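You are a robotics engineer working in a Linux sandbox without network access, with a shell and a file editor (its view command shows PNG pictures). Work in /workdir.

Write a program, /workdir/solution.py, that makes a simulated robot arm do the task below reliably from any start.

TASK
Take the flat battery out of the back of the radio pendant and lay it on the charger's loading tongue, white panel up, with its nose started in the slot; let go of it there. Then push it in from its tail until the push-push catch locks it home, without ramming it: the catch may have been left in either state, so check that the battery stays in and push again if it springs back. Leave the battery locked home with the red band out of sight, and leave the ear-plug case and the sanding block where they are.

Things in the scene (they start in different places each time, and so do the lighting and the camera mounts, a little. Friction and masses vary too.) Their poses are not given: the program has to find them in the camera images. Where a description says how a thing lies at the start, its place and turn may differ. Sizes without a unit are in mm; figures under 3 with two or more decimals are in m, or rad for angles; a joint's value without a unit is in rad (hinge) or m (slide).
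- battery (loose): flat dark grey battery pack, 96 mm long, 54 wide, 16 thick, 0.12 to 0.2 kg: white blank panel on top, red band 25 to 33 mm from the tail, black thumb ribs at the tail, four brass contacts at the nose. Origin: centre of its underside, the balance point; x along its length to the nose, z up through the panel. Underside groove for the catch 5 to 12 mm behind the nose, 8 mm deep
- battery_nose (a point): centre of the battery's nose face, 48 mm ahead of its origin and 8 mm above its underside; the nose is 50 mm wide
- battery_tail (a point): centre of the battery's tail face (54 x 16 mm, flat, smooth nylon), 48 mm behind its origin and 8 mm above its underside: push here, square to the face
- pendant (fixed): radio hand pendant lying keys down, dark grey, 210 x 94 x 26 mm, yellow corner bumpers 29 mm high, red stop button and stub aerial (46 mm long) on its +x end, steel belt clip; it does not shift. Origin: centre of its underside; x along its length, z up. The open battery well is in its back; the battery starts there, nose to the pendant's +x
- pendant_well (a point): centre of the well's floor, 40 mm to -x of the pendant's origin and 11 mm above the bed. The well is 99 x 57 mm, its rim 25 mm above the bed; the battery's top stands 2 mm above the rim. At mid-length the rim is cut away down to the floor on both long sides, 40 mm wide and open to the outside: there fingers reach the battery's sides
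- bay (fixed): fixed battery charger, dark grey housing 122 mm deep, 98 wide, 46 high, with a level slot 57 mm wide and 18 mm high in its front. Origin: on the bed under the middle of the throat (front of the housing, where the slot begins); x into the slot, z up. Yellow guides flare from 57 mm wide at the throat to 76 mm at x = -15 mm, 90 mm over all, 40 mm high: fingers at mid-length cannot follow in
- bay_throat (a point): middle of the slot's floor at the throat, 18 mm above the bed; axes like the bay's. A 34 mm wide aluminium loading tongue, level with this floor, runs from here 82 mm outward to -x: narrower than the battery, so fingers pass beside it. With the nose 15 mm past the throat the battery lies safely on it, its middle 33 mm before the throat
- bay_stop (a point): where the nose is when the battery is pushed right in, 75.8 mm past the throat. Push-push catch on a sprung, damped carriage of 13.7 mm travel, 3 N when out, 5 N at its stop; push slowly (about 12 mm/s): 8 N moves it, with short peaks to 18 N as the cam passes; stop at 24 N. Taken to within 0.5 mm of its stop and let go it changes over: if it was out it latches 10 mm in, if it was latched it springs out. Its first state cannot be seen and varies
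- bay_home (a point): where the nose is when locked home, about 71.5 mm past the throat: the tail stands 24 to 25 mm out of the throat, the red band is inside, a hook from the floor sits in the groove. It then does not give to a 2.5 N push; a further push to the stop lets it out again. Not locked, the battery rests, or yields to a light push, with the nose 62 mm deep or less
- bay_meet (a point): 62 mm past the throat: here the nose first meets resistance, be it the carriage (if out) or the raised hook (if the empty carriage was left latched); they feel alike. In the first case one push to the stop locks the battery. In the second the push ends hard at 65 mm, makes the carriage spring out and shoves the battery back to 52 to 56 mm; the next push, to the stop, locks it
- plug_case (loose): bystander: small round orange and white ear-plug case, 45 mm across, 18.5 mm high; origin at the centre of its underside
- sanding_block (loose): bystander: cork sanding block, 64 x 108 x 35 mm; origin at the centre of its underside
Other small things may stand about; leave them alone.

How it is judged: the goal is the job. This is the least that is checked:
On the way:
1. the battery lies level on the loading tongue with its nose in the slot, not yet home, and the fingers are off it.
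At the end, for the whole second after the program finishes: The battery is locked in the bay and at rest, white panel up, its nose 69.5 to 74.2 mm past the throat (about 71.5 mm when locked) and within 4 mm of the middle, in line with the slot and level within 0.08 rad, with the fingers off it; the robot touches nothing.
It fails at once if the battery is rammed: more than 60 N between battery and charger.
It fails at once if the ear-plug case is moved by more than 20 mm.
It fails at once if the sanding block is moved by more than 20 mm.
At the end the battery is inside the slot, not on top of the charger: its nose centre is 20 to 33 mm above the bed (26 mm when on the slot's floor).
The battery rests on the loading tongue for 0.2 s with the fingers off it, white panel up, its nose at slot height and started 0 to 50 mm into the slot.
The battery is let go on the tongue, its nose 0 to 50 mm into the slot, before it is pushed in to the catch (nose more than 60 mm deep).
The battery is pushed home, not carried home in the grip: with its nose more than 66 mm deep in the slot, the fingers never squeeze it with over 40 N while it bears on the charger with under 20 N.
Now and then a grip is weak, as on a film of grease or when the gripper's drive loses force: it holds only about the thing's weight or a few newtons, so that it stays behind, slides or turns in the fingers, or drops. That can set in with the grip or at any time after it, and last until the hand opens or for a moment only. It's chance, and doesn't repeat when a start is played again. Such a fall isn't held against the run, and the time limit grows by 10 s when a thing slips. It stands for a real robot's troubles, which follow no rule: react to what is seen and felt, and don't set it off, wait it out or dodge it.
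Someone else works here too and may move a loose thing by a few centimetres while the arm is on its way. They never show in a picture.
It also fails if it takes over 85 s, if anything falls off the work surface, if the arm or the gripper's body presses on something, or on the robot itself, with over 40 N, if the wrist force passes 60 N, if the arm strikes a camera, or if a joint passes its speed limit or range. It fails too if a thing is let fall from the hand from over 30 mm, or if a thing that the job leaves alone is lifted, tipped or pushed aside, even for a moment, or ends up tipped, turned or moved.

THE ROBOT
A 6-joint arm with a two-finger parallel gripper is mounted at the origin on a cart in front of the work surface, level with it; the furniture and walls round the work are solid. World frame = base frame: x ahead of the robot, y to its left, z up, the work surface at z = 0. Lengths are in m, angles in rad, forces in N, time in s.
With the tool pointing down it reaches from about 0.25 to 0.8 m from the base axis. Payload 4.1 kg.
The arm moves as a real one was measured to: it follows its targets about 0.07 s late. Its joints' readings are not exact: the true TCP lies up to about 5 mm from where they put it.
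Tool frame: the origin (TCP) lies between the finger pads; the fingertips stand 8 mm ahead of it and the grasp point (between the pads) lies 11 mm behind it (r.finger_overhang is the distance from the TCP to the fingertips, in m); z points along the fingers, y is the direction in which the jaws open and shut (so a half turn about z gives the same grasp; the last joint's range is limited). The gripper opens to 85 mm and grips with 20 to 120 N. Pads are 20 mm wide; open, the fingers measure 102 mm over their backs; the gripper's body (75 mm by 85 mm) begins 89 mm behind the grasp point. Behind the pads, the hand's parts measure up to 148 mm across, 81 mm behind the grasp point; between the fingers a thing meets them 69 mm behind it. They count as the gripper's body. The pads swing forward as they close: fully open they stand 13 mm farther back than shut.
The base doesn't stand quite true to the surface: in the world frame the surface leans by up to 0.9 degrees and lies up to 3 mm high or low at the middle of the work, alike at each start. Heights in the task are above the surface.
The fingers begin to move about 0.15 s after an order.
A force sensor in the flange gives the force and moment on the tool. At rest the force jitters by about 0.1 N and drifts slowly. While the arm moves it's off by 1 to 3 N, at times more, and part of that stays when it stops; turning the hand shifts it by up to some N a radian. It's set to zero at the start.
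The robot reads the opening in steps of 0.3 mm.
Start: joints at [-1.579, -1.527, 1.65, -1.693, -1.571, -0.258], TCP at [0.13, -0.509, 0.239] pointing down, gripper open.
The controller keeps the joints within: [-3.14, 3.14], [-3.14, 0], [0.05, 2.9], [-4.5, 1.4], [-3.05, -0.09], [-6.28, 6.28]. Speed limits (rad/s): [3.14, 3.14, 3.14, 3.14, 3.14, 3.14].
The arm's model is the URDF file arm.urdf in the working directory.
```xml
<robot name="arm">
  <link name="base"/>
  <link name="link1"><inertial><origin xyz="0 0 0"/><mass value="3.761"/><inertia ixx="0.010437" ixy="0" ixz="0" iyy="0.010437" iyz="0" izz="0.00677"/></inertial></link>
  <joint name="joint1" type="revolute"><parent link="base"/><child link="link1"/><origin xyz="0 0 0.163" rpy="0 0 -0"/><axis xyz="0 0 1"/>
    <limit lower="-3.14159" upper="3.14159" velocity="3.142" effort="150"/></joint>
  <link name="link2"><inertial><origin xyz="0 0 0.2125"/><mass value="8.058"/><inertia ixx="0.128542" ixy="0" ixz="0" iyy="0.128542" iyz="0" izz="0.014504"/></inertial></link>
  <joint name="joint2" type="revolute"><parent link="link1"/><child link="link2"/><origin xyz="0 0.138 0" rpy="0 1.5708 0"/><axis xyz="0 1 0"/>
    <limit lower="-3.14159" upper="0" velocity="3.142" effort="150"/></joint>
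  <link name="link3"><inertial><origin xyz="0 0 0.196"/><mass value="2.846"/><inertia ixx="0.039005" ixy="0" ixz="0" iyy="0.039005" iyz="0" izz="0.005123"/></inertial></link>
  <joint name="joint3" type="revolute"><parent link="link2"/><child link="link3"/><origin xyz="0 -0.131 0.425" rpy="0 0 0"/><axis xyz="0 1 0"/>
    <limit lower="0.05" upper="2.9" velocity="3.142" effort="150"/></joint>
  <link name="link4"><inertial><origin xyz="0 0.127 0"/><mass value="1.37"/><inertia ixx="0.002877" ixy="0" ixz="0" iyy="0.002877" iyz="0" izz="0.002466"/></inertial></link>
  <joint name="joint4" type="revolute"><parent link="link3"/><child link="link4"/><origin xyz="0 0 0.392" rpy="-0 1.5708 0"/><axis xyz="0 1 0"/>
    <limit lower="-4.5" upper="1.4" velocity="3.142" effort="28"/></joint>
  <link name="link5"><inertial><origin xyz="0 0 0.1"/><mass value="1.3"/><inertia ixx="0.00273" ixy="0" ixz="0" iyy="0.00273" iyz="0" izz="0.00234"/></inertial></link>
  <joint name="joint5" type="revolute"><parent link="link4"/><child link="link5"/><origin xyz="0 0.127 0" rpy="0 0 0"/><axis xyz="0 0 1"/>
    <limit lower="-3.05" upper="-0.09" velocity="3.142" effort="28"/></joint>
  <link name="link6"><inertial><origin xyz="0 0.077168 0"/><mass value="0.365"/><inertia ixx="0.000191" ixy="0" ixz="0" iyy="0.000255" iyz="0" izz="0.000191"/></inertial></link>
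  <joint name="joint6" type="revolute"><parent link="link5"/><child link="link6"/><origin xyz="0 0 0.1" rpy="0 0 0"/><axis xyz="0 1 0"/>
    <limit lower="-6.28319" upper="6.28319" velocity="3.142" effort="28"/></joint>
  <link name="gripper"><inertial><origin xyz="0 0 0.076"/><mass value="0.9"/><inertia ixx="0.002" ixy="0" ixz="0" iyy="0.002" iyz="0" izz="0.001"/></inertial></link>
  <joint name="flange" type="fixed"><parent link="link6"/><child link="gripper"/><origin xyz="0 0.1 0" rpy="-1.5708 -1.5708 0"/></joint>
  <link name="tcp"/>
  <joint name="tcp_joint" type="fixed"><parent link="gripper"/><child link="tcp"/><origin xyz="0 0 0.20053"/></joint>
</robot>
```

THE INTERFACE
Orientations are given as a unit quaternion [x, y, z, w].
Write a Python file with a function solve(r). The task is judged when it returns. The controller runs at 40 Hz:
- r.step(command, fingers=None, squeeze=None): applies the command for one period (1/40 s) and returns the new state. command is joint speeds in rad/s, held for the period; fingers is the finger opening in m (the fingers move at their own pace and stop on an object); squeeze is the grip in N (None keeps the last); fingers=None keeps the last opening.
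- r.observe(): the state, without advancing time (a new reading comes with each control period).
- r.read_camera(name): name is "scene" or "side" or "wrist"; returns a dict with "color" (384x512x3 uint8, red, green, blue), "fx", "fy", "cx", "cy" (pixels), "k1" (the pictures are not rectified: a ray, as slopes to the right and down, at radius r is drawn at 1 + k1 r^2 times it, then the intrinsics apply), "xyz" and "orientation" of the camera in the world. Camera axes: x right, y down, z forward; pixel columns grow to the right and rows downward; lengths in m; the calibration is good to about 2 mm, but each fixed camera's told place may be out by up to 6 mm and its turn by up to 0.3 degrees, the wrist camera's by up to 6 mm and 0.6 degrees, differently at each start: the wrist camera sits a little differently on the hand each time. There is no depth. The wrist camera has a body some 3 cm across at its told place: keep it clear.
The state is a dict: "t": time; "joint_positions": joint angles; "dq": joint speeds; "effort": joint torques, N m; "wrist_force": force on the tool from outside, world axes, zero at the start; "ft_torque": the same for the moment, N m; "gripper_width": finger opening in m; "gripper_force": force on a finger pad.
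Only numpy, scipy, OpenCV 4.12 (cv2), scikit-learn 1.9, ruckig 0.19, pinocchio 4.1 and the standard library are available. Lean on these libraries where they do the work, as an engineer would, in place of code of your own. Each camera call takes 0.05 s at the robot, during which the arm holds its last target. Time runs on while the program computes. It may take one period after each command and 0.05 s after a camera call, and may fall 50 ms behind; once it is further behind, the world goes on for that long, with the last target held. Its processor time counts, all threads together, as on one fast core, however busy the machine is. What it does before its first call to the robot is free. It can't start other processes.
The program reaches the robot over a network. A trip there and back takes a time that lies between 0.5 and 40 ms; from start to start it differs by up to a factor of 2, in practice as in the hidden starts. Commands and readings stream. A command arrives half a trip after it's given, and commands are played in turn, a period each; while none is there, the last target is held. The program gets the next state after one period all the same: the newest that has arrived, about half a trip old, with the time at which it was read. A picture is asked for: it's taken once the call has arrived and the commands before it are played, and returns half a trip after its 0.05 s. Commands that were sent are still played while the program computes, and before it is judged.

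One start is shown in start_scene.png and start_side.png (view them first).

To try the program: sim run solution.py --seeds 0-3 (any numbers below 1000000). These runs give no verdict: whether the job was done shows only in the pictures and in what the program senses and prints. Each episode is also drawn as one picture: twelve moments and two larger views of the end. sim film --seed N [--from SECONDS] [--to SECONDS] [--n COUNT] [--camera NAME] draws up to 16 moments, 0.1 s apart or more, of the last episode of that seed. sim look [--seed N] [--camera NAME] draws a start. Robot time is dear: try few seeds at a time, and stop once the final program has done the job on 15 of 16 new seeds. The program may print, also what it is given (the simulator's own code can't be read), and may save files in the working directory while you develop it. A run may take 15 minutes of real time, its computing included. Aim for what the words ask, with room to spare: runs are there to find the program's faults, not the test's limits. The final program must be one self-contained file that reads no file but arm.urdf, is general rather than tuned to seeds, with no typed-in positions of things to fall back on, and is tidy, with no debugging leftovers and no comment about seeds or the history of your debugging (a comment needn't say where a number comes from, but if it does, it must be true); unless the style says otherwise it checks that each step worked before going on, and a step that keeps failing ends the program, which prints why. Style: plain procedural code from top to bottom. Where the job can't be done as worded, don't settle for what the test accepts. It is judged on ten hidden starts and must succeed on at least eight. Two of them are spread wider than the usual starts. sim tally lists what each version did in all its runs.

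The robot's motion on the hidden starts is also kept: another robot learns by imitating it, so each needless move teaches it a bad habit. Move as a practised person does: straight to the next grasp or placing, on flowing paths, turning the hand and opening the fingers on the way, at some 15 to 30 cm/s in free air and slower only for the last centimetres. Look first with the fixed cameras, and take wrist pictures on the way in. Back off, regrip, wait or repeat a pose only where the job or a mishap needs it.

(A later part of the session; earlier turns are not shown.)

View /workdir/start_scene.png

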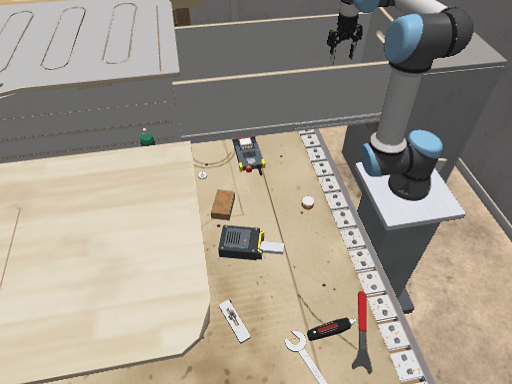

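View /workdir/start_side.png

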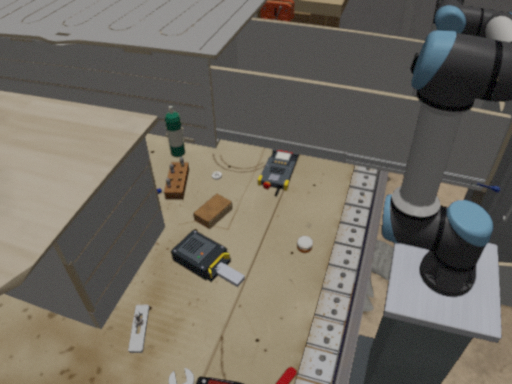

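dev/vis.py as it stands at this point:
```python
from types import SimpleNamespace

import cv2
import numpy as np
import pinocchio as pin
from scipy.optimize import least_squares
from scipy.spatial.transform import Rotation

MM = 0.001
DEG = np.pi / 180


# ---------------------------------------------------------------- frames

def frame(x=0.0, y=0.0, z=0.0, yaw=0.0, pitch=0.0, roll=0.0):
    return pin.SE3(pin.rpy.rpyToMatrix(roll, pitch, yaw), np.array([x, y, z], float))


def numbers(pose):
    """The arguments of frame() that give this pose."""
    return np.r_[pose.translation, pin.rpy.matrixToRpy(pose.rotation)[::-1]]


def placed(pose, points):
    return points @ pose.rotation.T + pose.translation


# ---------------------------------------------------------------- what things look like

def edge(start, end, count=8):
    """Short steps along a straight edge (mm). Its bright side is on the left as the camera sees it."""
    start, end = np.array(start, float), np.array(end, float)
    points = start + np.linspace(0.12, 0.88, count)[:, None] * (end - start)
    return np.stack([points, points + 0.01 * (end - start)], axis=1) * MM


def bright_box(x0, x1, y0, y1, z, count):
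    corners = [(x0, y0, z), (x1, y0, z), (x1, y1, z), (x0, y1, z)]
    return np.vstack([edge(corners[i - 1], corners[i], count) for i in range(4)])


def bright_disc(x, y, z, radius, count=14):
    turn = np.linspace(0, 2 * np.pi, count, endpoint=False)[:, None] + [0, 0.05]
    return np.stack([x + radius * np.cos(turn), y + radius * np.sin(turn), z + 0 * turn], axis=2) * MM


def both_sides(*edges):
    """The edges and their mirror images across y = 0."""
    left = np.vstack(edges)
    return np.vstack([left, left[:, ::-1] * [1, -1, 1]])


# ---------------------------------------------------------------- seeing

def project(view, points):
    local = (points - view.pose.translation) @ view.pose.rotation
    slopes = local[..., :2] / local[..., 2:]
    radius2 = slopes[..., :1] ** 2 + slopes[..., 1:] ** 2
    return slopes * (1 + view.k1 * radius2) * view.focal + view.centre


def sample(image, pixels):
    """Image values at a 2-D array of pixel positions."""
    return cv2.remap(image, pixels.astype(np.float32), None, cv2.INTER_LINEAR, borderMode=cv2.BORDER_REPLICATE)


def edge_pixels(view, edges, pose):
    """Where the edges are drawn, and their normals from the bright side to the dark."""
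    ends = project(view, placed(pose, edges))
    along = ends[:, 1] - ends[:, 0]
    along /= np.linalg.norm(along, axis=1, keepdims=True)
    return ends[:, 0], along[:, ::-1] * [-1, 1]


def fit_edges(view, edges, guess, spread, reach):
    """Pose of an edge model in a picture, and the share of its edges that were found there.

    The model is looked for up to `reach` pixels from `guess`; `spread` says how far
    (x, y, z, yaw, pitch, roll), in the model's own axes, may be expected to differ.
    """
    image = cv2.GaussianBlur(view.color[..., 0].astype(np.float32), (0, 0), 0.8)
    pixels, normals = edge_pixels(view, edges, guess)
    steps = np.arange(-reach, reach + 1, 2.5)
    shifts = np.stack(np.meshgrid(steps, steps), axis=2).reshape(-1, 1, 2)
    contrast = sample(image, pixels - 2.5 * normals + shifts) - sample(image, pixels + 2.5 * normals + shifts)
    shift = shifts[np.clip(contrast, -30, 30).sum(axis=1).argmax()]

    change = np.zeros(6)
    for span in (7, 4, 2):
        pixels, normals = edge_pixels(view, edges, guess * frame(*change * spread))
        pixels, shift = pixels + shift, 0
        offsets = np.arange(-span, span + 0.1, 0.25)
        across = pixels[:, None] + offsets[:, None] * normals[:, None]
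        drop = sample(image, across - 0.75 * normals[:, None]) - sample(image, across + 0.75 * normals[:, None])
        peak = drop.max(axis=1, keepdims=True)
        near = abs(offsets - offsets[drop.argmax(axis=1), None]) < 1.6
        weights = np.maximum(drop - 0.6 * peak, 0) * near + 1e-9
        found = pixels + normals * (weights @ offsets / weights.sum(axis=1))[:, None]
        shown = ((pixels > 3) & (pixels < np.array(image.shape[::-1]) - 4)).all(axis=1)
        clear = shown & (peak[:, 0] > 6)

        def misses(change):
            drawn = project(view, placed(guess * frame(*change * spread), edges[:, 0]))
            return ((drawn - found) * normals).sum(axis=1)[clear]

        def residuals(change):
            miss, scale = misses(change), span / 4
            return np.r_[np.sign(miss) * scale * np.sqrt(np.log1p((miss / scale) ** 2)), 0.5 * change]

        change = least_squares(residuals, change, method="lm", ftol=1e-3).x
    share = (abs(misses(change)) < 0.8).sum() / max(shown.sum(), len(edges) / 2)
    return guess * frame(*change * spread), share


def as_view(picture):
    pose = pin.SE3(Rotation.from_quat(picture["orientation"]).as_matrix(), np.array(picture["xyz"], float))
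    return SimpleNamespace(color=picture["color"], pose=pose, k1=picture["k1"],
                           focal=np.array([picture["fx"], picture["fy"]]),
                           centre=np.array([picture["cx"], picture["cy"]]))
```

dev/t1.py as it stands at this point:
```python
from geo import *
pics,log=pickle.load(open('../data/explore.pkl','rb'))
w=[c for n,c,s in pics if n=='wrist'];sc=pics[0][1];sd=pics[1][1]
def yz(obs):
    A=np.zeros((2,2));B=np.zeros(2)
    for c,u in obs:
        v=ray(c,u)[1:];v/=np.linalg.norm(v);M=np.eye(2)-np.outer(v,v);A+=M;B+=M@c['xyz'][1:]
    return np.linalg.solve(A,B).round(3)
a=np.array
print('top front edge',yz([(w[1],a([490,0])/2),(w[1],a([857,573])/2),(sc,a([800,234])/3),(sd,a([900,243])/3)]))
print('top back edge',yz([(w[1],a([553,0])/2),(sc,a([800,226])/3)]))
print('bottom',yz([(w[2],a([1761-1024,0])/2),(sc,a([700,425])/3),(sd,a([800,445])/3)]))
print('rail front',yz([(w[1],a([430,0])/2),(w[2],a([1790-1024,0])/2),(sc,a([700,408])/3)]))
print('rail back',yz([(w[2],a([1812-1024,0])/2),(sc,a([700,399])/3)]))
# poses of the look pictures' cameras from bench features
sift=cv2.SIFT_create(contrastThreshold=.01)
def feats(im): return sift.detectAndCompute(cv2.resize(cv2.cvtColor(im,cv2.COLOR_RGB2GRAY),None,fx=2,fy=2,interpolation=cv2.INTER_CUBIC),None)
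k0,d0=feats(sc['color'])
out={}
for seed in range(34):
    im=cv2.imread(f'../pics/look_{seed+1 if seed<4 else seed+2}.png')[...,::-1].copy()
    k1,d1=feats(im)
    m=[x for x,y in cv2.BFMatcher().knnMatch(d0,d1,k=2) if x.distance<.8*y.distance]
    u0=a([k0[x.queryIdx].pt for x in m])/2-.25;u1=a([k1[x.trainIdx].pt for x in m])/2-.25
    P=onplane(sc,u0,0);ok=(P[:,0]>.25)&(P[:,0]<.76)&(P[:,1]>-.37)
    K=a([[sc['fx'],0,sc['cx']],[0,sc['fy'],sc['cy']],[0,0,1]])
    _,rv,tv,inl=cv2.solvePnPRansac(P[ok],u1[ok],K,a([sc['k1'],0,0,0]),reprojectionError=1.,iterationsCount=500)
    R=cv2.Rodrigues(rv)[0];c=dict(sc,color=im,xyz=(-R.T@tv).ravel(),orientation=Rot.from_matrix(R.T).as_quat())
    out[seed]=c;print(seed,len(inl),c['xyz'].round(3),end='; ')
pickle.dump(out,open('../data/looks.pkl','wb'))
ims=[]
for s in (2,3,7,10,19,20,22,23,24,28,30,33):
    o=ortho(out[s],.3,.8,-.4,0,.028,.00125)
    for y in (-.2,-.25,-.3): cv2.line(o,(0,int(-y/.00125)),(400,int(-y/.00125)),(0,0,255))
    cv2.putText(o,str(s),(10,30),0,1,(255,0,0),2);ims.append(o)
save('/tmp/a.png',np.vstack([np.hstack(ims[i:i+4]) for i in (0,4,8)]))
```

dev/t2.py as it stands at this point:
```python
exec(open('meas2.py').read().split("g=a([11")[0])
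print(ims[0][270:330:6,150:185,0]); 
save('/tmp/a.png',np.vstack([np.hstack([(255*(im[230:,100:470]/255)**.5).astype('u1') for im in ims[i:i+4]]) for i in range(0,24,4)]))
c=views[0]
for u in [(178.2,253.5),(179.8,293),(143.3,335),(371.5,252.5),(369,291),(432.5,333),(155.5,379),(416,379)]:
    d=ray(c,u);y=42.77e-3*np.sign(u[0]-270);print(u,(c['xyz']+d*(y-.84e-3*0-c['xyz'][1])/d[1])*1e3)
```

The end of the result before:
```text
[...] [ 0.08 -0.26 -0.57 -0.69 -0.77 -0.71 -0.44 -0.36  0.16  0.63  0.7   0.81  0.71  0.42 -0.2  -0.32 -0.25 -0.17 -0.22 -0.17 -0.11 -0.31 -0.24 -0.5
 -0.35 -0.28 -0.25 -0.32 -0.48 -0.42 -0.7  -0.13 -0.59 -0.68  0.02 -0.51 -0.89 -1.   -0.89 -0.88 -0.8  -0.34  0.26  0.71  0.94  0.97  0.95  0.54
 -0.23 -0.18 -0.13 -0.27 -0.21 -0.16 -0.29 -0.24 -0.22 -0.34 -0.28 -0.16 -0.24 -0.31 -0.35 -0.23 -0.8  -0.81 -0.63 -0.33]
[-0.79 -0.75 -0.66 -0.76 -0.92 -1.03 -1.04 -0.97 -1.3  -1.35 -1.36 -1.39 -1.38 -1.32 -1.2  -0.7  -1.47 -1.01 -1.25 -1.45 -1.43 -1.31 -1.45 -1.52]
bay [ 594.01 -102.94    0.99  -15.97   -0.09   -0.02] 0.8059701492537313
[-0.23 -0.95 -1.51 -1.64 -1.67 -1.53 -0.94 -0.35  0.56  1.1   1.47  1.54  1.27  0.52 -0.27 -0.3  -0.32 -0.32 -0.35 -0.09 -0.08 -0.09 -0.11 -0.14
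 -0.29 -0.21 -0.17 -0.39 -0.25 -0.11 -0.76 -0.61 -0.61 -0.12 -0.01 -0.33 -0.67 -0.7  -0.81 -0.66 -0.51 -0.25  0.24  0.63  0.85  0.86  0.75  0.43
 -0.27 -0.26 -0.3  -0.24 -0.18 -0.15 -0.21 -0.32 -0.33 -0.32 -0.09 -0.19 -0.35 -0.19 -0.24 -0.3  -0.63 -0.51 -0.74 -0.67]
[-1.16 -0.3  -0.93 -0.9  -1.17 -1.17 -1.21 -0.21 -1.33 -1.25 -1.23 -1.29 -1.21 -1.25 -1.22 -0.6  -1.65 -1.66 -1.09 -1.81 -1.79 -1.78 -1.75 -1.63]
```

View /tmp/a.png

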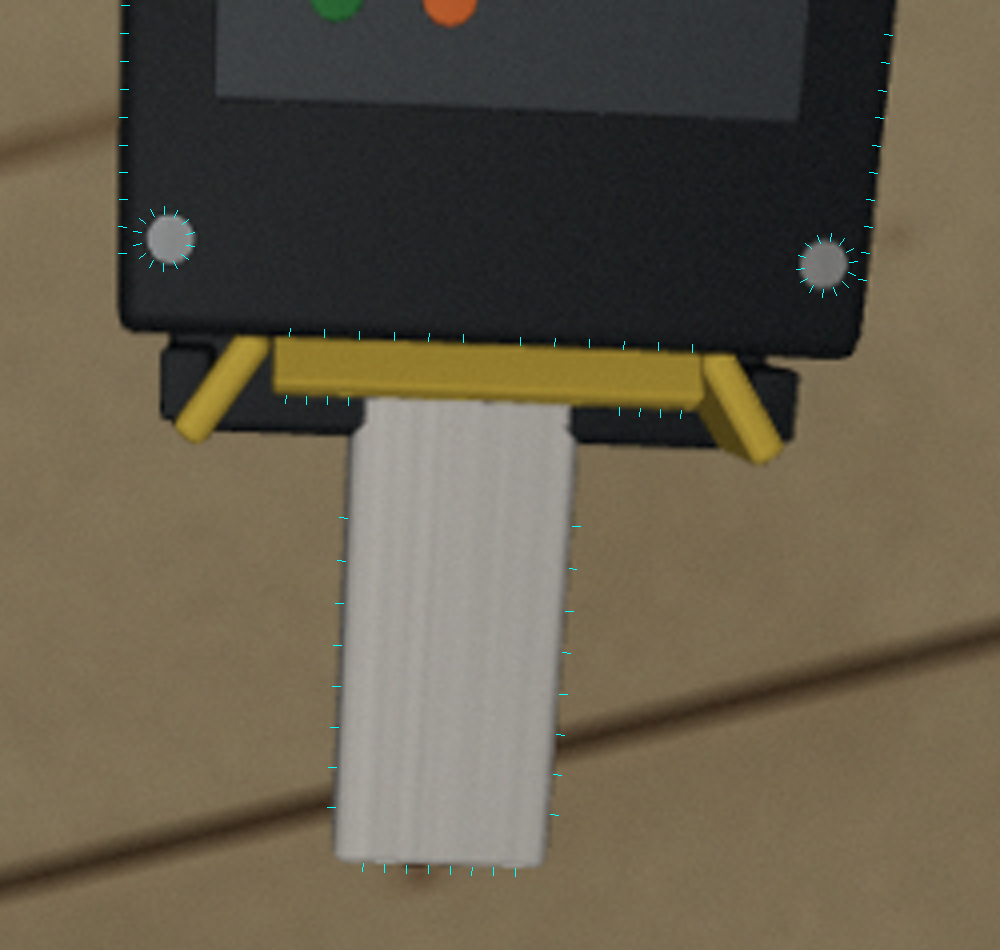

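```bash
cd /workdir; cat > solution.py <<'E'
"""Take the battery out of the pendant, lay it on the charger's tongue and push it home.

The fixed cameras find the battery and the charger roughly. The wrist camera, whose mount
is first corrected against the fingertips, measures them closely. Contact is made by feel.

The hand's frame has its origin at the TCP, x towards the wrist camera and z up the fingers,
so a hand that holds the battery has the battery's axes. Lengths are in m unless marked.
"""
from types import SimpleNamespace

import cv2
import numpy as np
import pinocchio as pin
from scipy.optimize import least_squares
from scipy.spatial.transform import Rotation

MM = 0.001
DEG = np.pi / 180
PERIOD = 1 / 40

# The cell: the bench's lean, the area that is searched, and the beam along its right side.
BED_LEAN = np.array([0.0, 0.0, 0.0]) * DEG  # rotation vector
WORK_X, WORK_Y = (0.28, 0.80), (-0.40, 0.45)
BEAM_Y, BEAM_TOP = (-0.38, -0.35), 0.30
RIGHTMOST_HAND_Y = -0.325

# The battery and the charger.
HALF_LENGTH, WIDTH, THICKNESS = 48 * MM, 54 * MM, 16 * MM
WELL_FLOOR, SLOT_FLOOR = 11 * MM, 18 * MM
# Depths of the nose past the throat.
SET_DOWN, LAID, BACKED_OFF, MEET, STOP = -14 * MM, 16 * MM, 47 * MM, 62 * MM, 75.8 * MM
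LOCKED = (68.5 * MM, 75 * MM)

# The hand.
OPEN, AROUND_BATTERY, PUSHING = 85 * MM, 68 * MM, 26 * MM
HALF_PAD = 10 * MM
GRIP_HEIGHT = 8.5 * MM  # TCP above the battery's underside; the fingertips stop 4 mm short of it
PUSH_HEIGHT = 13 * MM  # TCP above the tongue
LOOK_HEIGHT = 70 * MM  # TCP above the battery's underside for the close picture
CARRY_HEIGHT = 62 * MM  # battery's underside above the bed
GRIP_FORCE, STOP_FORCE = 40.0, 22.0
FREE_SPEED, TURN_SPEED = 0.28, 1.4
PICK_TRIES, PUSH_TRIES = 5, 4


E
python3 - <<'E'
v=open('dev/vis.py').read()
frames=v[v.index('# ---------------------------------------------------------------- frames'):v.index('# ---------------------------------------------------------------- what things')]
looks=v[v.index('# ---------------------------------------------------------------- what things'):v.index('# ---------------------------------------------------------------- seeing')]
see=v[v.index('# ---------------------------------------------------------------- seeing'):v.index('def as_view')]
s=open('solution.py').read()+frames+'''def on_bed(x, y, z, yaw):
    """A pose that lies level with the bench."""
    return pin.SE3(pin.exp3(BED_LEAN) @ frame(yaw=yaw).rotation, np.array([x, y, z], float))


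def tilt(pose):
    return np.arccos(min(pose.rotation[:, 2] @ pin.exp3(BED_LEAN)[:, 2], 1.0))


'''+looks+'''def patch(xs, ys, z):
    """A grid of points (mm) at one height."""
    return np.array([(x, y, z) for x in xs for y in ys], float) * MM


# Outlines for the wrist camera: panel, band and contacts; screws, housing and the yellow
# lintel over the slot; the silhouettes of the fully open fingertips.
BATTERY_EDGES = np.vstack([bright_box(-11, 23, -22, 22, 16, 8), bright_box(-23, -15, -27.3, 27.3, 16, 6)]
                          + [bright_box(38.1, 47.2, y - 2.5, y + 2.5, 16, 2) for y in (-16.5, -5.5, 5.5, 16.5)])
BAY_EDGES = both_sides(bright_disc(11.8, 42.3, 46.4, 2.9), edge((5, 49, 44.5), (45, 49, 44.5), 10),
                       edge((-0.1, 0, 45), (-0.1, 30, 45), 6), edge((-7.5, 28, 42), (-7.5, 17, 42), 4))
FINGER_EDGES = both_sides(edge((10, 42.8, 4.4), (-9.4, 42.8, 4.4), 10), edge((-9.4, 42.8, 4.4), (-9.4, 42.8, 44), 10),
                          edge((10, 49.9, 26), (10, 49.9, 5.4), 8), edge((10, 49.4, 4.4), (10, 44.3, 4.4), 6))

# Colour patches for the rough search, which starts from the first of them.
BATTERY_PATCHES = [("red", patch([-19], [-22, -11, 0, 11, 22], 16)),
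                   ("white", patch([-4, 6, 16], [-16, 0, 16], 16)),
                   ("dark", patch([-42, -32], [-20, 0, 20], 16)),
                   ("dark", patch([31], [-22, -8, 8, 22], 16))]
BAY_PATCHES = [("yellow", patch([-5], [-28, -14, 0, 14, 28], 41)),
               ("white", patch([-76, -58, -40], [-11, 0, 11], 18)),
               ("dark", patch([8, 22], [-32, 0, 32], 46)),
               ("dark", patch([40, 75, 112], [-42, 0, 42], 46))]


'''+see+'''def look(arm, name):
    """A picture with its calibration; a wrist picture also tells where the hand was."""
    picture = arm.robot.read_camera(name)
    pose = pin.SE3(Rotation.from_quat(picture["orientation"]).as_matrix(), np.array(picture["xyz"], float))
    view = SimpleNamespace(color=picture["color"], pose=pose, k1=picture["k1"],
                           focal=np.array([picture["fx"], picture["fy"]]),
                           centre=np.array([picture["cx"], picture["cy"]]))
    if name == "wrist":
        view.hand = pose * arm.told_mount.inverse()
        view.pose = view.hand * arm.mount
    return view


def calibrate_wrist_camera(arm):
    """Find where the camera really sits on the resting hand, from how it sees the open fingers."""
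    view, hand = look(arm, "wrist"), frame(*arm.pose)
    fingers, share = fit_edges(view, FINGER_EDGES, hand, [4 * MM] * 3 + [0.5 * DEG, 0.1 * DEG, 0.1 * DEG], 28)
    if share < 0.6:
        raise RuntimeError("the wrist camera does not show the fingers")
    arm.told_mount, arm.mount = hand.inverse() * view.pose, fingers.inverse() * view.pose


def colour_maps(view):
    """How red, yellow, white and dark each pixel is, from 0 to 1, against the colour of the bench."""
    bench = project(view, patch(np.linspace(*WORK_X, 30) / MM, np.linspace(*WORK_Y, 40) / MM, 0))
    bench = bench[((bench > 0) & (bench < view.color.shape[1::-1])).all(axis=1)]
    if len(bench) == 0:
        raise RuntimeError("a camera does not show the bench")
    light = np.median(sample(view.color, bench[None])[0], axis=0).astype(np.float32)
    red, green, blue = cv2.split(view.color / light)
    maps = {"red": (red - green - 0.1) / 0.3, "yellow": (green - blue - 0.08) / 0.25,
            "white": (blue - 1.05) / 0.25, "dark": (0.8 - red) / 0.25}
    return {colour: np.clip(values, 0, 1) for colour, values in maps.items()}


def best_match(view, maps, patches, anchors, yaws):
    """Try the first patch's centre at every anchor with every yaw: the best (score, anchor, yaw)."""
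    turns = Rotation.from_euler("z", yaws[:, None]).as_matrix()
    score = 1.0
    for colour, points in patches:
        offsets = (points - patches[0][1].mean(axis=0)) @ turns.transpose(0, 2, 1)
        values = sample(maps[colour], project(view, anchors[:, None] + offsets.reshape(-1, 3)))
        score = score * values.reshape(len(anchors), len(yaws), -1).mean(axis=2)
    i, j = np.unravel_index(score.argmax(), score.shape)
    return score[i, j] ** (1 / len(patches)), anchors[i], yaws[j]


def search(view, patches, z):
    """Rough (score, x, y, yaw) of a level thing whose origin is at height z."""
    maps = colour_maps(view)
    colour, centre = patches[0][0], patches[0][1].mean(axis=0)
    grid = np.stack(np.meshgrid(np.arange(*WORK_X, 5 * MM), np.arange(*WORK_Y, 5 * MM), z + centre[2]), axis=3)[:, :, 0]
    pixels = project(view, grid)
    shown = ((pixels > 0) & (pixels < view.color.shape[1::-1])).all(axis=2)
    strength = (sample(maps[colour], pixels) * shown).ravel()
    anchors = grid.reshape(-1, 3)[np.argsort(-strength)[:np.clip((strength > 0.3).sum(), 1, 500)]]
    _, anchor, yaw = best_match(view, maps, patches, anchors, np.arange(-180, 180, 10) * DEG)
    nearby = anchor + patch(range(-6, 7, 2), range(-6, 7, 2), 0)
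    score, anchor, yaw = best_match(view, maps, patches, nearby, yaw + np.arange(-10, 11, 1.5) * DEG)
    return (score, *(anchor - frame(yaw=yaw).rotation @ centre)[:2], yaw)


def locate(views, patches, z):
    """Rough pose from the views that agree with the clearest one, or None if none shows the thing."""
    found = np.array([search(view, patches, z) for view in views])
    best = found[found[:, 0].argmax()]
    if best[0] < 0.6:
        return None
    turn = (found[:, 3] - best[3] + np.pi) % (2 * np.pi) - np.pi
    agree = (np.linalg.norm(found[:, 1:3] - best[1:3], axis=1) < 30 * MM) & (abs(turn) < 15 * DEG)
    return on_bed(*found[agree, 1:3].mean(axis=0), z, best[3] + turn[agree].mean())


def measure(view, edges, guesses, spread, reach, least_share):
    """The first good close fit that grows from one of the guesses, or None."""
    for pose in guesses:
        for _ in range(2):
            pose, share = fit_edges(view, edges, pose, spread, reach)
            if share >= least_share:
                return pose
    return None


def measure_bay(view, bay, reach):
    turns = [bay * frame(yaw=turn * DEG) for turn in (0, 6, -6)]
    bay = measure(view, BAY_EDGES, turns, [15 * MM, 15 * MM, 5 * MM, 4 * DEG, 1e-5, 1e-5], reach, 0.7)
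    if bay is None:
        raise RuntimeError("the wrist camera cannot make out the charger")
    return bay


def measure_lying_battery(view, battery, least_share=0.75):
    """Close pose of the battery near a rough one, or None."""
    guesses = [battery * frame(z=z * MM, pitch=pitch * DEG, roll=roll * DEG) for z, pitch, roll in
               [(0, 0, 0), (20, 0, 0), (0, 20, 0), (0, -20, 0), (0, 0, 25), (0, 0, -25)]]
    battery = measure(view, BATTERY_EDGES, guesses, [15 * MM] * 3 + [5 * DEG] * 3, 50, least_share)
    if battery is not None and tilt(battery) < 2 * DEG:
        return on_bed(*numbers(battery)[:4])
    return battery


def measure_held_battery(view, held):
    """Pose of the battery in the hand, where it may have slid or turned between the pads, or None."""
    guesses = [view.hand * frame(pitch=turn * DEG) * held for turn in (0, 15, -15)]
    battery = measure(view, BATTERY_EDGES, guesses, [8 * MM, 2 * MM, 5 * MM, DEG, 5 * DEG, 1e-5], 30, 0.6)
    if battery is None:
        return None
    x, y, z, yaw, pitch, _ = numbers(view.hand.inverse() * battery)
    return frame(x, y, z, yaw, pitch if abs(pitch) > 1.5 * DEG else 0.0)


def measure_depth(view, bay):
    """Depth of the nose in the slot, from where the dark tail ends on the bright tongue."""
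    fingers = (bay.inverse() * view.hand).translation[0] + HALF_PAD
    xs = np.arange(fingers - 3 * MM, -10 * MM, 0.25 * MM)
    line = patch(xs / MM, [-6, -3, 0, 3, 6], (SLOT_FLOOR + THICKNESS) / MM - 0.5).reshape(len(xs), -1, 3)
    blue = sample(view.color[..., 2].astype(np.float32), project(view, placed(bay, line))).mean(axis=1)
    tongue = blue[:8].mean()
    if blue.min() > 0.65 * tongue:
        raise RuntimeError("the wrist camera cannot make out the battery's tail")
    return xs[np.argmax(blue < (tongue + blue.min()) / 2)] + 2 * HALF_LENGTH


# ---------------------------------------------------------------- moving

def connect(robot):
    model = pin.buildModelFromUrdf("arm.urdf")
    arm = SimpleNamespace(robot=robot, model=model, data=model.createData(), tcp=model.getFrameId("tcp"),
                          state=robot.observe(), opening=OPEN, told_mount=frame(), mount=frame())
    arm.joints = np.array(arm.state["joint_positions"], float)
    arm.pose = numbers(hand_pose(arm, arm.joints))
    arm.forces = [arm.state["wrist_force"]]
    tare(arm)
    return arm


def hand_pose(arm, joints):
    pin.framesForwardKinematics(arm.model, arm.data, joints)
    return arm.data.oMf[arm.tcp] * frame(roll=np.pi)


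def send(arm, pose):
    """Command the hand, as frame() numbers, for one period."""
    joints, goal = arm.joints, frame(*pose)
    for _ in range(3):
        hand = hand_pose(arm, joints)
        error = np.r_[goal.translation - hand.translation, pin.log3(goal.rotation @ hand.rotation.T)]
        jacobian = pin.computeFrameJacobian(arm.model, arm.data, joints, arm.tcp, pin.LOCAL_WORLD_ALIGNED)
        joints = joints + np.linalg.solve(jacobian, error)
    speeds = (joints - arm.joints) / PERIOD
    if (abs(speeds) > 0.9 * arm.model.velocityLimit).any() or \\
            (joints < arm.model.lowerPositionLimit).any() or (joints > arm.model.upperPositionLimit).any():
        raise RuntimeError("the path is beyond the arm's reach")
    arm.state = arm.robot.step(speeds, fingers=arm.opening, squeeze=GRIP_FORCE)
    arm.joints, arm.pose = joints, np.array(pose)
    arm.forces.append(arm.state["wrist_force"])


def tare(arm):
    arm.zero = np.mean(arm.forces[-4:], axis=0)


def felt(arm):
    """Force on the hand since the last tare, in the hand's axes."""
    return (arm.forces[-1] - arm.zero) @ frame(*arm.pose).rotation


def give_way(arm, axes):
    """This period's small step that yields to firm contact along some of the hand's axes."""
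    force = felt(arm) * axes
    excess = np.clip(force - np.clip(force, -3, 3), -25, 25)
    return np.r_[frame(*arm.pose).rotation @ excess * 0.3 * MM * PERIOD, 0, 0, 0]


def plan(start, legs, blend):
    """One pose per period along (pose, speed) legs, with corners and ends rounded over `blend` seconds."""
    times, corners = [0.0], [start]
    for pose, speed in legs:
        change = numbers(pose) - corners[-1]
        change[3:] = (change[3:] + np.pi) % (2 * np.pi) - np.pi
        times.append(times[-1] + max(np.linalg.norm(change[:3]) / speed, abs(change[3:]).max() / TURN_SPEED, 1e-6))
        corners.append(corners[-1] + change)
    window = np.hanning(round(blend / PERIOD) + 2)[1:-1]
    ticks = np.arange(2 - len(window), times[-1] / PERIOD + len(window)) * PERIOD
    return np.column_stack([np.convolve(np.interp(ticks, times, column), window / window.sum(), "valid")
                            for column in np.transpose(corners)])


def move(arm, legs, blend=0.45, until=None, soft_axes=(0, 0, 0)):
    """Follow the legs in one flowing path. Returns False if `until(arm)` cut it short."""
    yielded = np.zeros(6)
    for pose in plan(arm.pose, legs, blend):
        before = arm.pose
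        yielded += give_way(arm, soft_axes)
        send(arm, pose + yielded)
        if until is not None and until(arm):
            step = arm.pose - before
            for share in np.linspace(1, 0, 2 + int(np.linalg.norm(step[:3]) / MM))[1:-1]:
                send(arm, arm.pose + share * step)
            return False
    return True


def bumped(arm):
    """A sudden force, as against the sensor's slow wander."""
    return len(arm.forces) > 12 and np.linalg.norm(arm.forces[-1] - arm.forces[-12]) > 12


def travel(arm, legs, blend=0.45):
    if not move(arm, legs, blend, until=bumped):
        raise RuntimeError("the hand ran into something")


def set_fingers(arm, opening, clear_at):
    """Send the fingers to an opening and wait until they have passed `clear_at` on their way."""
    arm.opening = opening
    for _ in range(round(1.5 / PERIOD)):
        if (arm.state["gripper_width"] - clear_at) * (opening - clear_at) > 0:
            return
        send(arm, arm.pose)
    raise RuntimeError("the fingers do not move")


def check_room(pose, name):
    if pose.translation[1] < RIGHTMOST_HAND_Y:
        raise RuntimeError(f"the {name} is too close under the beam for the hand to get at it")


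def over_the_beam(arm, goal):
    """Legs from the start behind the beam, up and across it, towards the goal."""
    start, end = arm.pose, numbers(goal)
    height = BEAM_TOP + 50 * MM
    legs = []
    for y in (BEAM_Y[0] - 75 * MM, min(BEAM_Y[1] + 60 * MM, end[1])):
        share = np.clip((y - start[1]) / (end[1] - start[1]), 0, 1)
        x, y, _, yaw = (start + share * (end - start))[:4]
        legs.append((frame(x + (1 - share) * 40 * MM, y, height, yaw), FREE_SPEED))
    return legs


# ---------------------------------------------------------------- the job

def seat(bay, depth, lift=0.0):
    """Pose of a battery on the tongue with its nose at this depth."""
    return bay * frame(x=depth - HALF_LENGTH, z=SLOT_FLOOR + lift)


def pusher(bay, depth):
    """Pose of the hand when its fingers touch the tail of a battery at this depth."""
    return seat(bay, depth) * frame(x=-HALF_LENGTH - HALF_PAD, z=PUSH_HEIGHT)


def depth_on_tongue(bay, battery):
    """Depth of the nose if the battery lies on the tongue in line with the slot, else None."""
    x, y, z, yaw, pitch, roll = numbers(seat(bay, 0).inverse() * battery)
    lined_up = abs(y) < 7 * MM and abs(z) < 4 * MM and abs(yaw) < 10 * DEG and max(abs(pitch), abs(roll)) < 5 * DEG
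    return x if lined_up and x > -35 * MM else None


def dropped(arm):
    return arm.state["gripper_width"] < WIDTH - 9 * MM


def grip(arm):
    """Close on the battery, letting it centre the hand. True if it is firmly between the pads."""
    tare(arm)
    arm.opening = 0.0
    firm = 0
    for _ in range(round(1.2 / PERIOD)):
        send(arm, arm.pose + give_way(arm, (0, 1, 0)))
        firm = firm + 1 if arm.state["gripper_force"] > GRIP_FORCE / 2 else 0
        if firm >= 4 or dropped(arm):
            break
    return firm >= 4 and abs(arm.state["gripper_width"] - WIDTH) < 4 * MM


def pick_up(arm, battery, route):
    """Go to the battery and grip it at mid-length. Returns its pose in the hand, or None."""
    check_room(battery, "battery")
    travel(arm, route + [(battery * frame(z=LOOK_HEIGHT), FREE_SPEED)])
    battery = measure_lying_battery(look(arm, "wrist"), battery, 0.6)
    if battery is None:
        print("The battery is not where it was seen.")
        return None
    arm.opening = AROUND_BATTERY
    in_the_open = abs(battery.translation[2] - WELL_FLOOR) < 4 * MM and tilt(battery) < 2 * DEG
    grasp = battery * frame(z=GRIP_HEIGHT)
    legs = [(grasp * frame(z=28 * MM), 0.15), (grasp, 0.07 if in_the_open else 0.02)]
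    if not move(arm, legs, 0.35, until=bumped) or not grip(arm):
        print("The grip did not take.")
        return None
    return frame(z=-GRIP_HEIGHT)


def touch_down(arm, legs):
    """Follow legs that end in a slow descent until the load is felt. Returns the hand's height then, or None."""
    def touching(arm):
        return arm.forces[-1][2] - np.mean(arm.forces[-12:-7], axis=0)[2] > 4 and arm.pose[2] < slow_from

    slow_from = legs[-2][0].translation[2] - 1 * MM
    if move(arm, legs, 0.3, until=lambda arm: touching(arm) or bumped(arm) or dropped(arm)) or dropped(arm):
        return None
    return hand_pose(arm, arm.state["joint_positions"]).translation[2]


def carry_to_tongue(arm, bay, held):
    """Carry the battery over and rest it on the tongue. Returns the measured bay, and held or None."""
    hand, hover = frame(*arm.pose), seat(bay, SET_DOWN - 4 * MM, CARRY_HEIGHT - SLOT_FLOOR) * held.inverse()
    free = hand * frame(z=18 * MM)
    raised = frame(z=max(hover.translation[2] - free.translation[2], 10 * MM)) * free
    legs = [(free, 0.08), (raised, 0.2), (hover, FREE_SPEED)]
    if not move(arm, legs, until=lambda arm: dropped(arm) or bumped(arm)):
        if not dropped(arm):
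            raise RuntimeError("the battery caught on something on its way")
        print("The battery slipped out of the fingers.")
        return bay, None

    view = look(arm, "wrist")
    bay = measure_bay(view, bay, 45)
    seen = measure_held_battery(view, held)
    if seen is None:
        print("The battery is not squarely in the fingers.")
        if not dropped(arm):
            touch_down(arm, [(frame(*arm.pose), 0.1), (seat(bay, SET_DOWN) * held.inverse(), 0.015)])
        return bay, None
    held = seen

    legs = [(seat(bay, SET_DOWN, lift) * held.inverse(), speed) for lift, speed in
            [(22 * MM, 0.12), (4.5 * MM, 0.08), (-4 * MM, 0.01)]]
    height = touch_down(arm, legs)
    if height is None:
        print("The battery was not felt to land on the tongue.")
        return bay, None
    return frame(z=height - (seat(bay, SET_DOWN) * held.inverse()).translation[2]) * bay, held


def slide_in(arm, bay, held):
    """Slide the held battery along the tongue until its nose is started in the slot."""
    depth = (seat(bay, 0).inverse() * frame(*arm.pose) * held).translation[0]
    arm.zero = np.mean(arm.forces[-12:-7], axis=0)
    legs = [(seat(bay, min(depth + 3 * MM, LAID), 0.7 * MM) * held.inverse(), 0.03),
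            (seat(bay, 4 * MM if depth < 0 else LAID, 0.7 * MM) * held.inverse(), 0.025),
            (seat(bay, LAID, 0.7 * MM) * held.inverse(), 0.035)]
    if not move(arm, legs, 0.25, until=lambda arm: felt(arm)[0] < -12, soft_axes=(0, 1, 1)):
        print("The nose caught at the mouth of the slot.")
        move(arm, [(frame(*arm.pose) * frame(x=-4 * MM), 0.03)], 0.2)


def let_go(arm, bay):
    """Release the battery and draw back behind its tail. Returns the depth of its nose if it lies well."""
    set_fingers(arm, AROUND_BATTERY, WIDTH + 4 * MM)
    travel(arm, [(pusher(bay, LAID - 9 * MM), 0.18)], 0.35)
    battery = measure_lying_battery(look(arm, "wrist"), seat(bay, LAID), 0.45)
    depth = None if battery is None else depth_on_tongue(bay, battery)
    if depth is None or depth < LAID - 8 * MM:
        print("The battery is not lying with its nose in the slot.")
        return None
    return depth


def find_again(arm):
    """After a mishap: open the hand, raise it and look for the battery."""
    set_fingers(arm, AROUND_BATTERY, WIDTH + 4 * MM)
    hand = frame(*arm.pose)
    x, y, z, yaw = numbers(hand * frame(z=25 * MM))[:4]
    travel(arm, [(hand * frame(z=25 * MM), 0.12), (on_bed(x, y, max(z, 0.13), yaw), FREE_SPEED)])
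    arm.opening = OPEN
    battery = locate([look(arm, "wrist")], BATTERY_PATCHES, WELL_FLOOR)
    if battery is None:
        battery = locate([look(arm, "scene"), look(arm, "side")], BATTERY_PATCHES, WELL_FLOOR)
    if battery is None:
        raise RuntimeError("the battery is nowhere to be seen with its white panel up")
    return battery


def push(arm, bay, tail_depth):
    """Push the tail until the battery goes no further, then draw back from it."""
    start = frame(*arm.pose)
    depth = first = (pusher(bay, 0).inverse() * start).translation[0]
    speed = 0.0
    tare(arm)
    while depth < STOP + 5 * MM:
        force = -felt(arm)[0]
        if force > STOP_FORCE:
            break
        wanted = np.interp(depth, [tail_depth - 3 * MM, tail_depth + 2 * MM], [0.04, 0.04])
        wanted = min(wanted, np.interp(depth, [MEET - 9 * MM, MEET - 2 * MM], [0.05, 0.012]))
        wanted = min(wanted, np.interp(force, [8, 11, 16], [0.05, 0.012, 0.004]))
        speed = min(wanted, speed + 0.25 * PERIOD)
        depth += speed * PERIOD
        send(arm, np.r_[placed(start, np.array([depth - first, 0, 0])), arm.pose[3:]])
    move(arm, [(pusher(bay, depth - 5 * MM), 0.025), (pusher(bay, min(BACKED_OFF, depth - 15 * MM)), 0.07)], 0.2)
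    if depth < MEET - 3 * MM:
        raise RuntimeError("the battery jams in the slot before it reaches the catch")


def charge_battery(robot):
    arm = connect(robot)
    views = [look(arm, "scene"), look(arm, "side")]
    calibrate_wrist_camera(arm)
    bay, battery = locate(views, BAY_PATCHES, 0.0), locate(views, BATTERY_PATCHES, WELL_FLOOR)
    if bay is None or battery is None:
        raise RuntimeError(f"the fixed cameras do not show the {'charger' if bay is None else 'battery'}")
    check_room(seat(bay, LAID), "charger")

    route = over_the_beam(arm, battery)
    for _ in range(PICK_TRIES):
        held = pick_up(arm, battery, route)
        if held is not None and depth_on_tongue(bay, frame(*arm.pose) * held) is None:
            bay, held = carry_to_tongue(arm, bay, held)
        if held is not None:
            slide_in(arm, bay, held)
            depth = let_go(arm, bay)
            if depth is not None:
                break
        battery, route = find_again(arm), []
    else:
        raise RuntimeError("the battery could not be laid on the tongue")
    print(f"Battery laid on the tongue, nose {depth / MM:.1f} mm in.")

    set_fingers(arm, PUSHING, WIDTH - 8 * MM)
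    for _ in range(PUSH_TRIES):
        push(arm, bay, depth)
        view = look(arm, "wrist")
        depth = measure_depth(view, measure_bay(view, bay, 8))
        if LOCKED[0] < depth < LOCKED[1]:
            break
        print(f"The battery sprang back to {depth / MM:.1f} mm.")
    else:
        raise RuntimeError("the catch does not lock")
    travel(arm, [(frame(*arm.pose) * frame(x=-15 * MM, z=45 * MM), 0.15)], 0.35)
    print(f"Battery locked home, nose {depth / MM:.1f} mm in.")


def solve(r):
    try:
        charge_battery(r)
    except RuntimeError as reason:
        print(f"Stopped: {reason}.")
'''
open('solution.py','w').write(s)
E
cat > dev/mk.py <<'E'
# builds dev/run.py: the solution plus a recorder
import sys
s=open('/workdir/solution.py').read()+'''
import pickle as _p, time as _t
_solve=solve
class _Rec:
    def __init__(s,r): s.r=r;s.log=[];s.pics=[];s.calls=[]
    def observe(s): return s.r.observe()
    def step(s,c,fingers=None,squeeze=None):
        st=s.r.step(c,fingers=fingers,squeeze=squeeze);s.log.append((np.array(c),fingers,st));return st
    def read_camera(s,n):
        c=s.r.read_camera(n);s.pics.append((n,c,len(s.log)));return c
def _plain(x):
    if isinstance(x,pin.SE3): return numbers(x)
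    if isinstance(x,tuple): return tuple(_plain(y) for y in x)
    return x
def _wrap(name,rec):
    f=globals()[name]
    def g(*a,**k):
        i=len(rec.log);t=_t.process_time();o=f(*a,**k);rec.calls.append((name,i,len(rec.log),_t.process_time()-t,_plain(o),len(rec.pics)));return o
    globals()[name]=g
def solve(r):
    rec=_Rec(r)
    for n in "search locate fit_edges measure_bay measure_lying_battery measure_held_battery measure_depth grip pick_up touch_down carry_to_tongue slide_in let_go find_again push".split(): _wrap(n,rec)
    try: _solve(rec)
    finally:
        tag="%05d"%(int(rec.pics[0][1]['xyz'][0]*1e7)%100000);print("tag",tag)
        _p.dump((rec.log,rec.pics,rec.calls),open(f"data/run_{tag}.pkl","wb"))
'''
if len(sys.argv)>1: s+=open(sys.argv[1]).read()
open('/workdir/dev/run.py','w').write(s)
E
cat > dev/t3.py <<'E'
import sys,pickle,time;sys.path.insert(0,'..');sys.path.insert(0,'.')
from solution import *
from vis import as_view
np.set_printoptions(precision=3,suppress=True,linewidth=150)
L=pickle.load(open('../data/looks.pkl','rb'));ims=[]
cs=list(L.items())+[(f'side{k}',pickle.load(open(f'../data/cap{k}.pkl','rb'))['side']) for k in (0,1)]
for s,c in cs:
    v=as_view(c);t=time.time();a=search(v,BAY_PATCHES,0);b=search(v,BATTERY_PATCHES,.011);print(s,np.array(a),np.array(b),round(time.time()-t,3))
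    im=cv2.resize(c['color'],None,fx=1.3,fy=1.3)
    for P,o,z in((BAY_PATCHES,a,0),(BATTERY_PATCHES,b,.011)):
        for u in project(v,placed(frame(o[1],o[2],z,o[3]),np.vstack([p for _,p in P]))): im[int(u[1]*1.3+.6),int(u[0]*1.3+.6)]=(0,255,255)
    ims.append(im[150:420,190:430,::-1])
cv2.imwrite('/tmp/a.png',np.vstack([np.hstack(ims[i:i+6]) for i in range(0,36,6)]))
E
cd dev; python3 t3.py
```

View /tmp/a.png

```text
0 [ 0.97   0.582 -0.104 -0.314] [1.    0.612 0.181 1.606] 0.19
1 [0.969 0.502 0.179 0.052] [ 0.995  0.605 -0.131  1.475] 0.061
2 [ 0.983  0.57  -0.284 -0.218] [1.    0.449 0.082 1.405] 0.061
3 [ 0.97   0.542 -0.233 -0.017] [1.    0.603 0.053 1.03 ] 0.046
4 [ 0.969  0.477  0.154 -0.14 ] [ 0.977  0.564 -0.236  1.702] 0.058
5 [ 0.978  0.485  0.244 -0.113] [ 0.977  0.564 -0.203  0.855] 0.053
6 [ 0.938  0.59  -0.075  0.009] [0.999 0.554 0.244 1.606] 0.039
7 [ 0.983  0.542 -0.329  0.105] [0.982 0.453 0.112 1.623] 0.044
8 [ 0.963  0.539 -0.164  0.183] [0.986 0.453 0.09  1.082] 0.04
9 [0.976 0.493 0.184 0.157] [ 0.995  0.514 -0.124  1.728] 0.046
10 [ 0.975  0.518 -0.3   -0.271] [0.989 0.641 0.134 1.632] 0.047
11 [ 0.993  0.49  -0.206 -0.244] [0.999 0.423 0.222 1.108] 0.048
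12 [ 0.954  0.537 -0.047 -0.14 ] [1.    0.589 0.135 1.23 ] 0.054
13 [ 0.981  0.467  0.159 -0.14 ] [ 0.994  0.468 -0.161  1.073] 0.043
14 [0.962 0.48  0.104 0.209] [ 0.988  0.553 -0.169  1.527] 0.045
15 [ 0.97   0.53  -0.226 -0.192] [0.963 0.469 0.077 1.03 ] 0.045
16 [0.962 0.602 0.185 0.035] [ 0.979  0.595 -0.261  1.501] 0.047
17 [ 0.972  0.478 -0.254 -0.07 ] [1.    0.554 0.067 1.597] 0.051
18 [ 0.961  0.493  0.249 -0.166] [ 0.987  0.552 -0.121  1.658] 0.052
19 [0.986 0.552 0.222 0.035] [ 0.582  0.552 -0.236 -1.108] 0.045
20 [ 0.964  0.568 -0.313  0.035] [0.965 0.473 0.154 1.501] 0.044
21 [ 0.964  0.563 -0.242 -0.244] [0.988 0.591 0.183 1.257] 0.046
22 [0.94  0.599 0.205 0.105] [ 0.949  0.5   -0.202  2.199] 0.048
23 [ 0.973  0.525 -0.25  -0.218] [1.    0.583 0.256 1.405] 0.055
24 [0.989 0.63  0.112 0.009] [ 0.982  0.456 -0.287  0.707] 0.06
25 [ 0.978  0.592 -0.091 -0.192] [0.993 0.541 0.052 1.152] 0.06
26 [ 0.96   0.607 -0.207  0.105] [0.999 0.464 0.176 1.58 ] 0.065
27 [ 0.98   0.472  0.194 -0.096] [ 0.992  0.458 -0.151  1.152] 0.056
28 [ 0.916  0.53  -0.295 -0.218] [1.    0.651 0.234 2.278] 0.056
29 [0.968 0.51  0.061 0.035] [ 0.999  0.503 -0.186  0.803] 0.06
30 [ 0.926  0.472 -0.266  0.087] [1.    0.483 0.138 1.004] 0.059
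31 [ 0.984  0.455  0.298 -0.044] [ 0.972  0.616 -0.142  1.902] 0.063
32 [0.968 0.503 0.258 0.009] [ 0.994  0.643 -0.137  1.955] 0.06
33 [ 0.97   0.605  0.219 -0.14 ] [ 0.967  0.512 -0.263  1.527] 0.06
side0 [0.997 0.51  0.174 0.079] [ 0.996  0.613 -0.134  1.449] 0.155
side1 [ 0.98   0.585 -0.092 -0.297] [1.    0.614 0.187 1.501] 0.082
```

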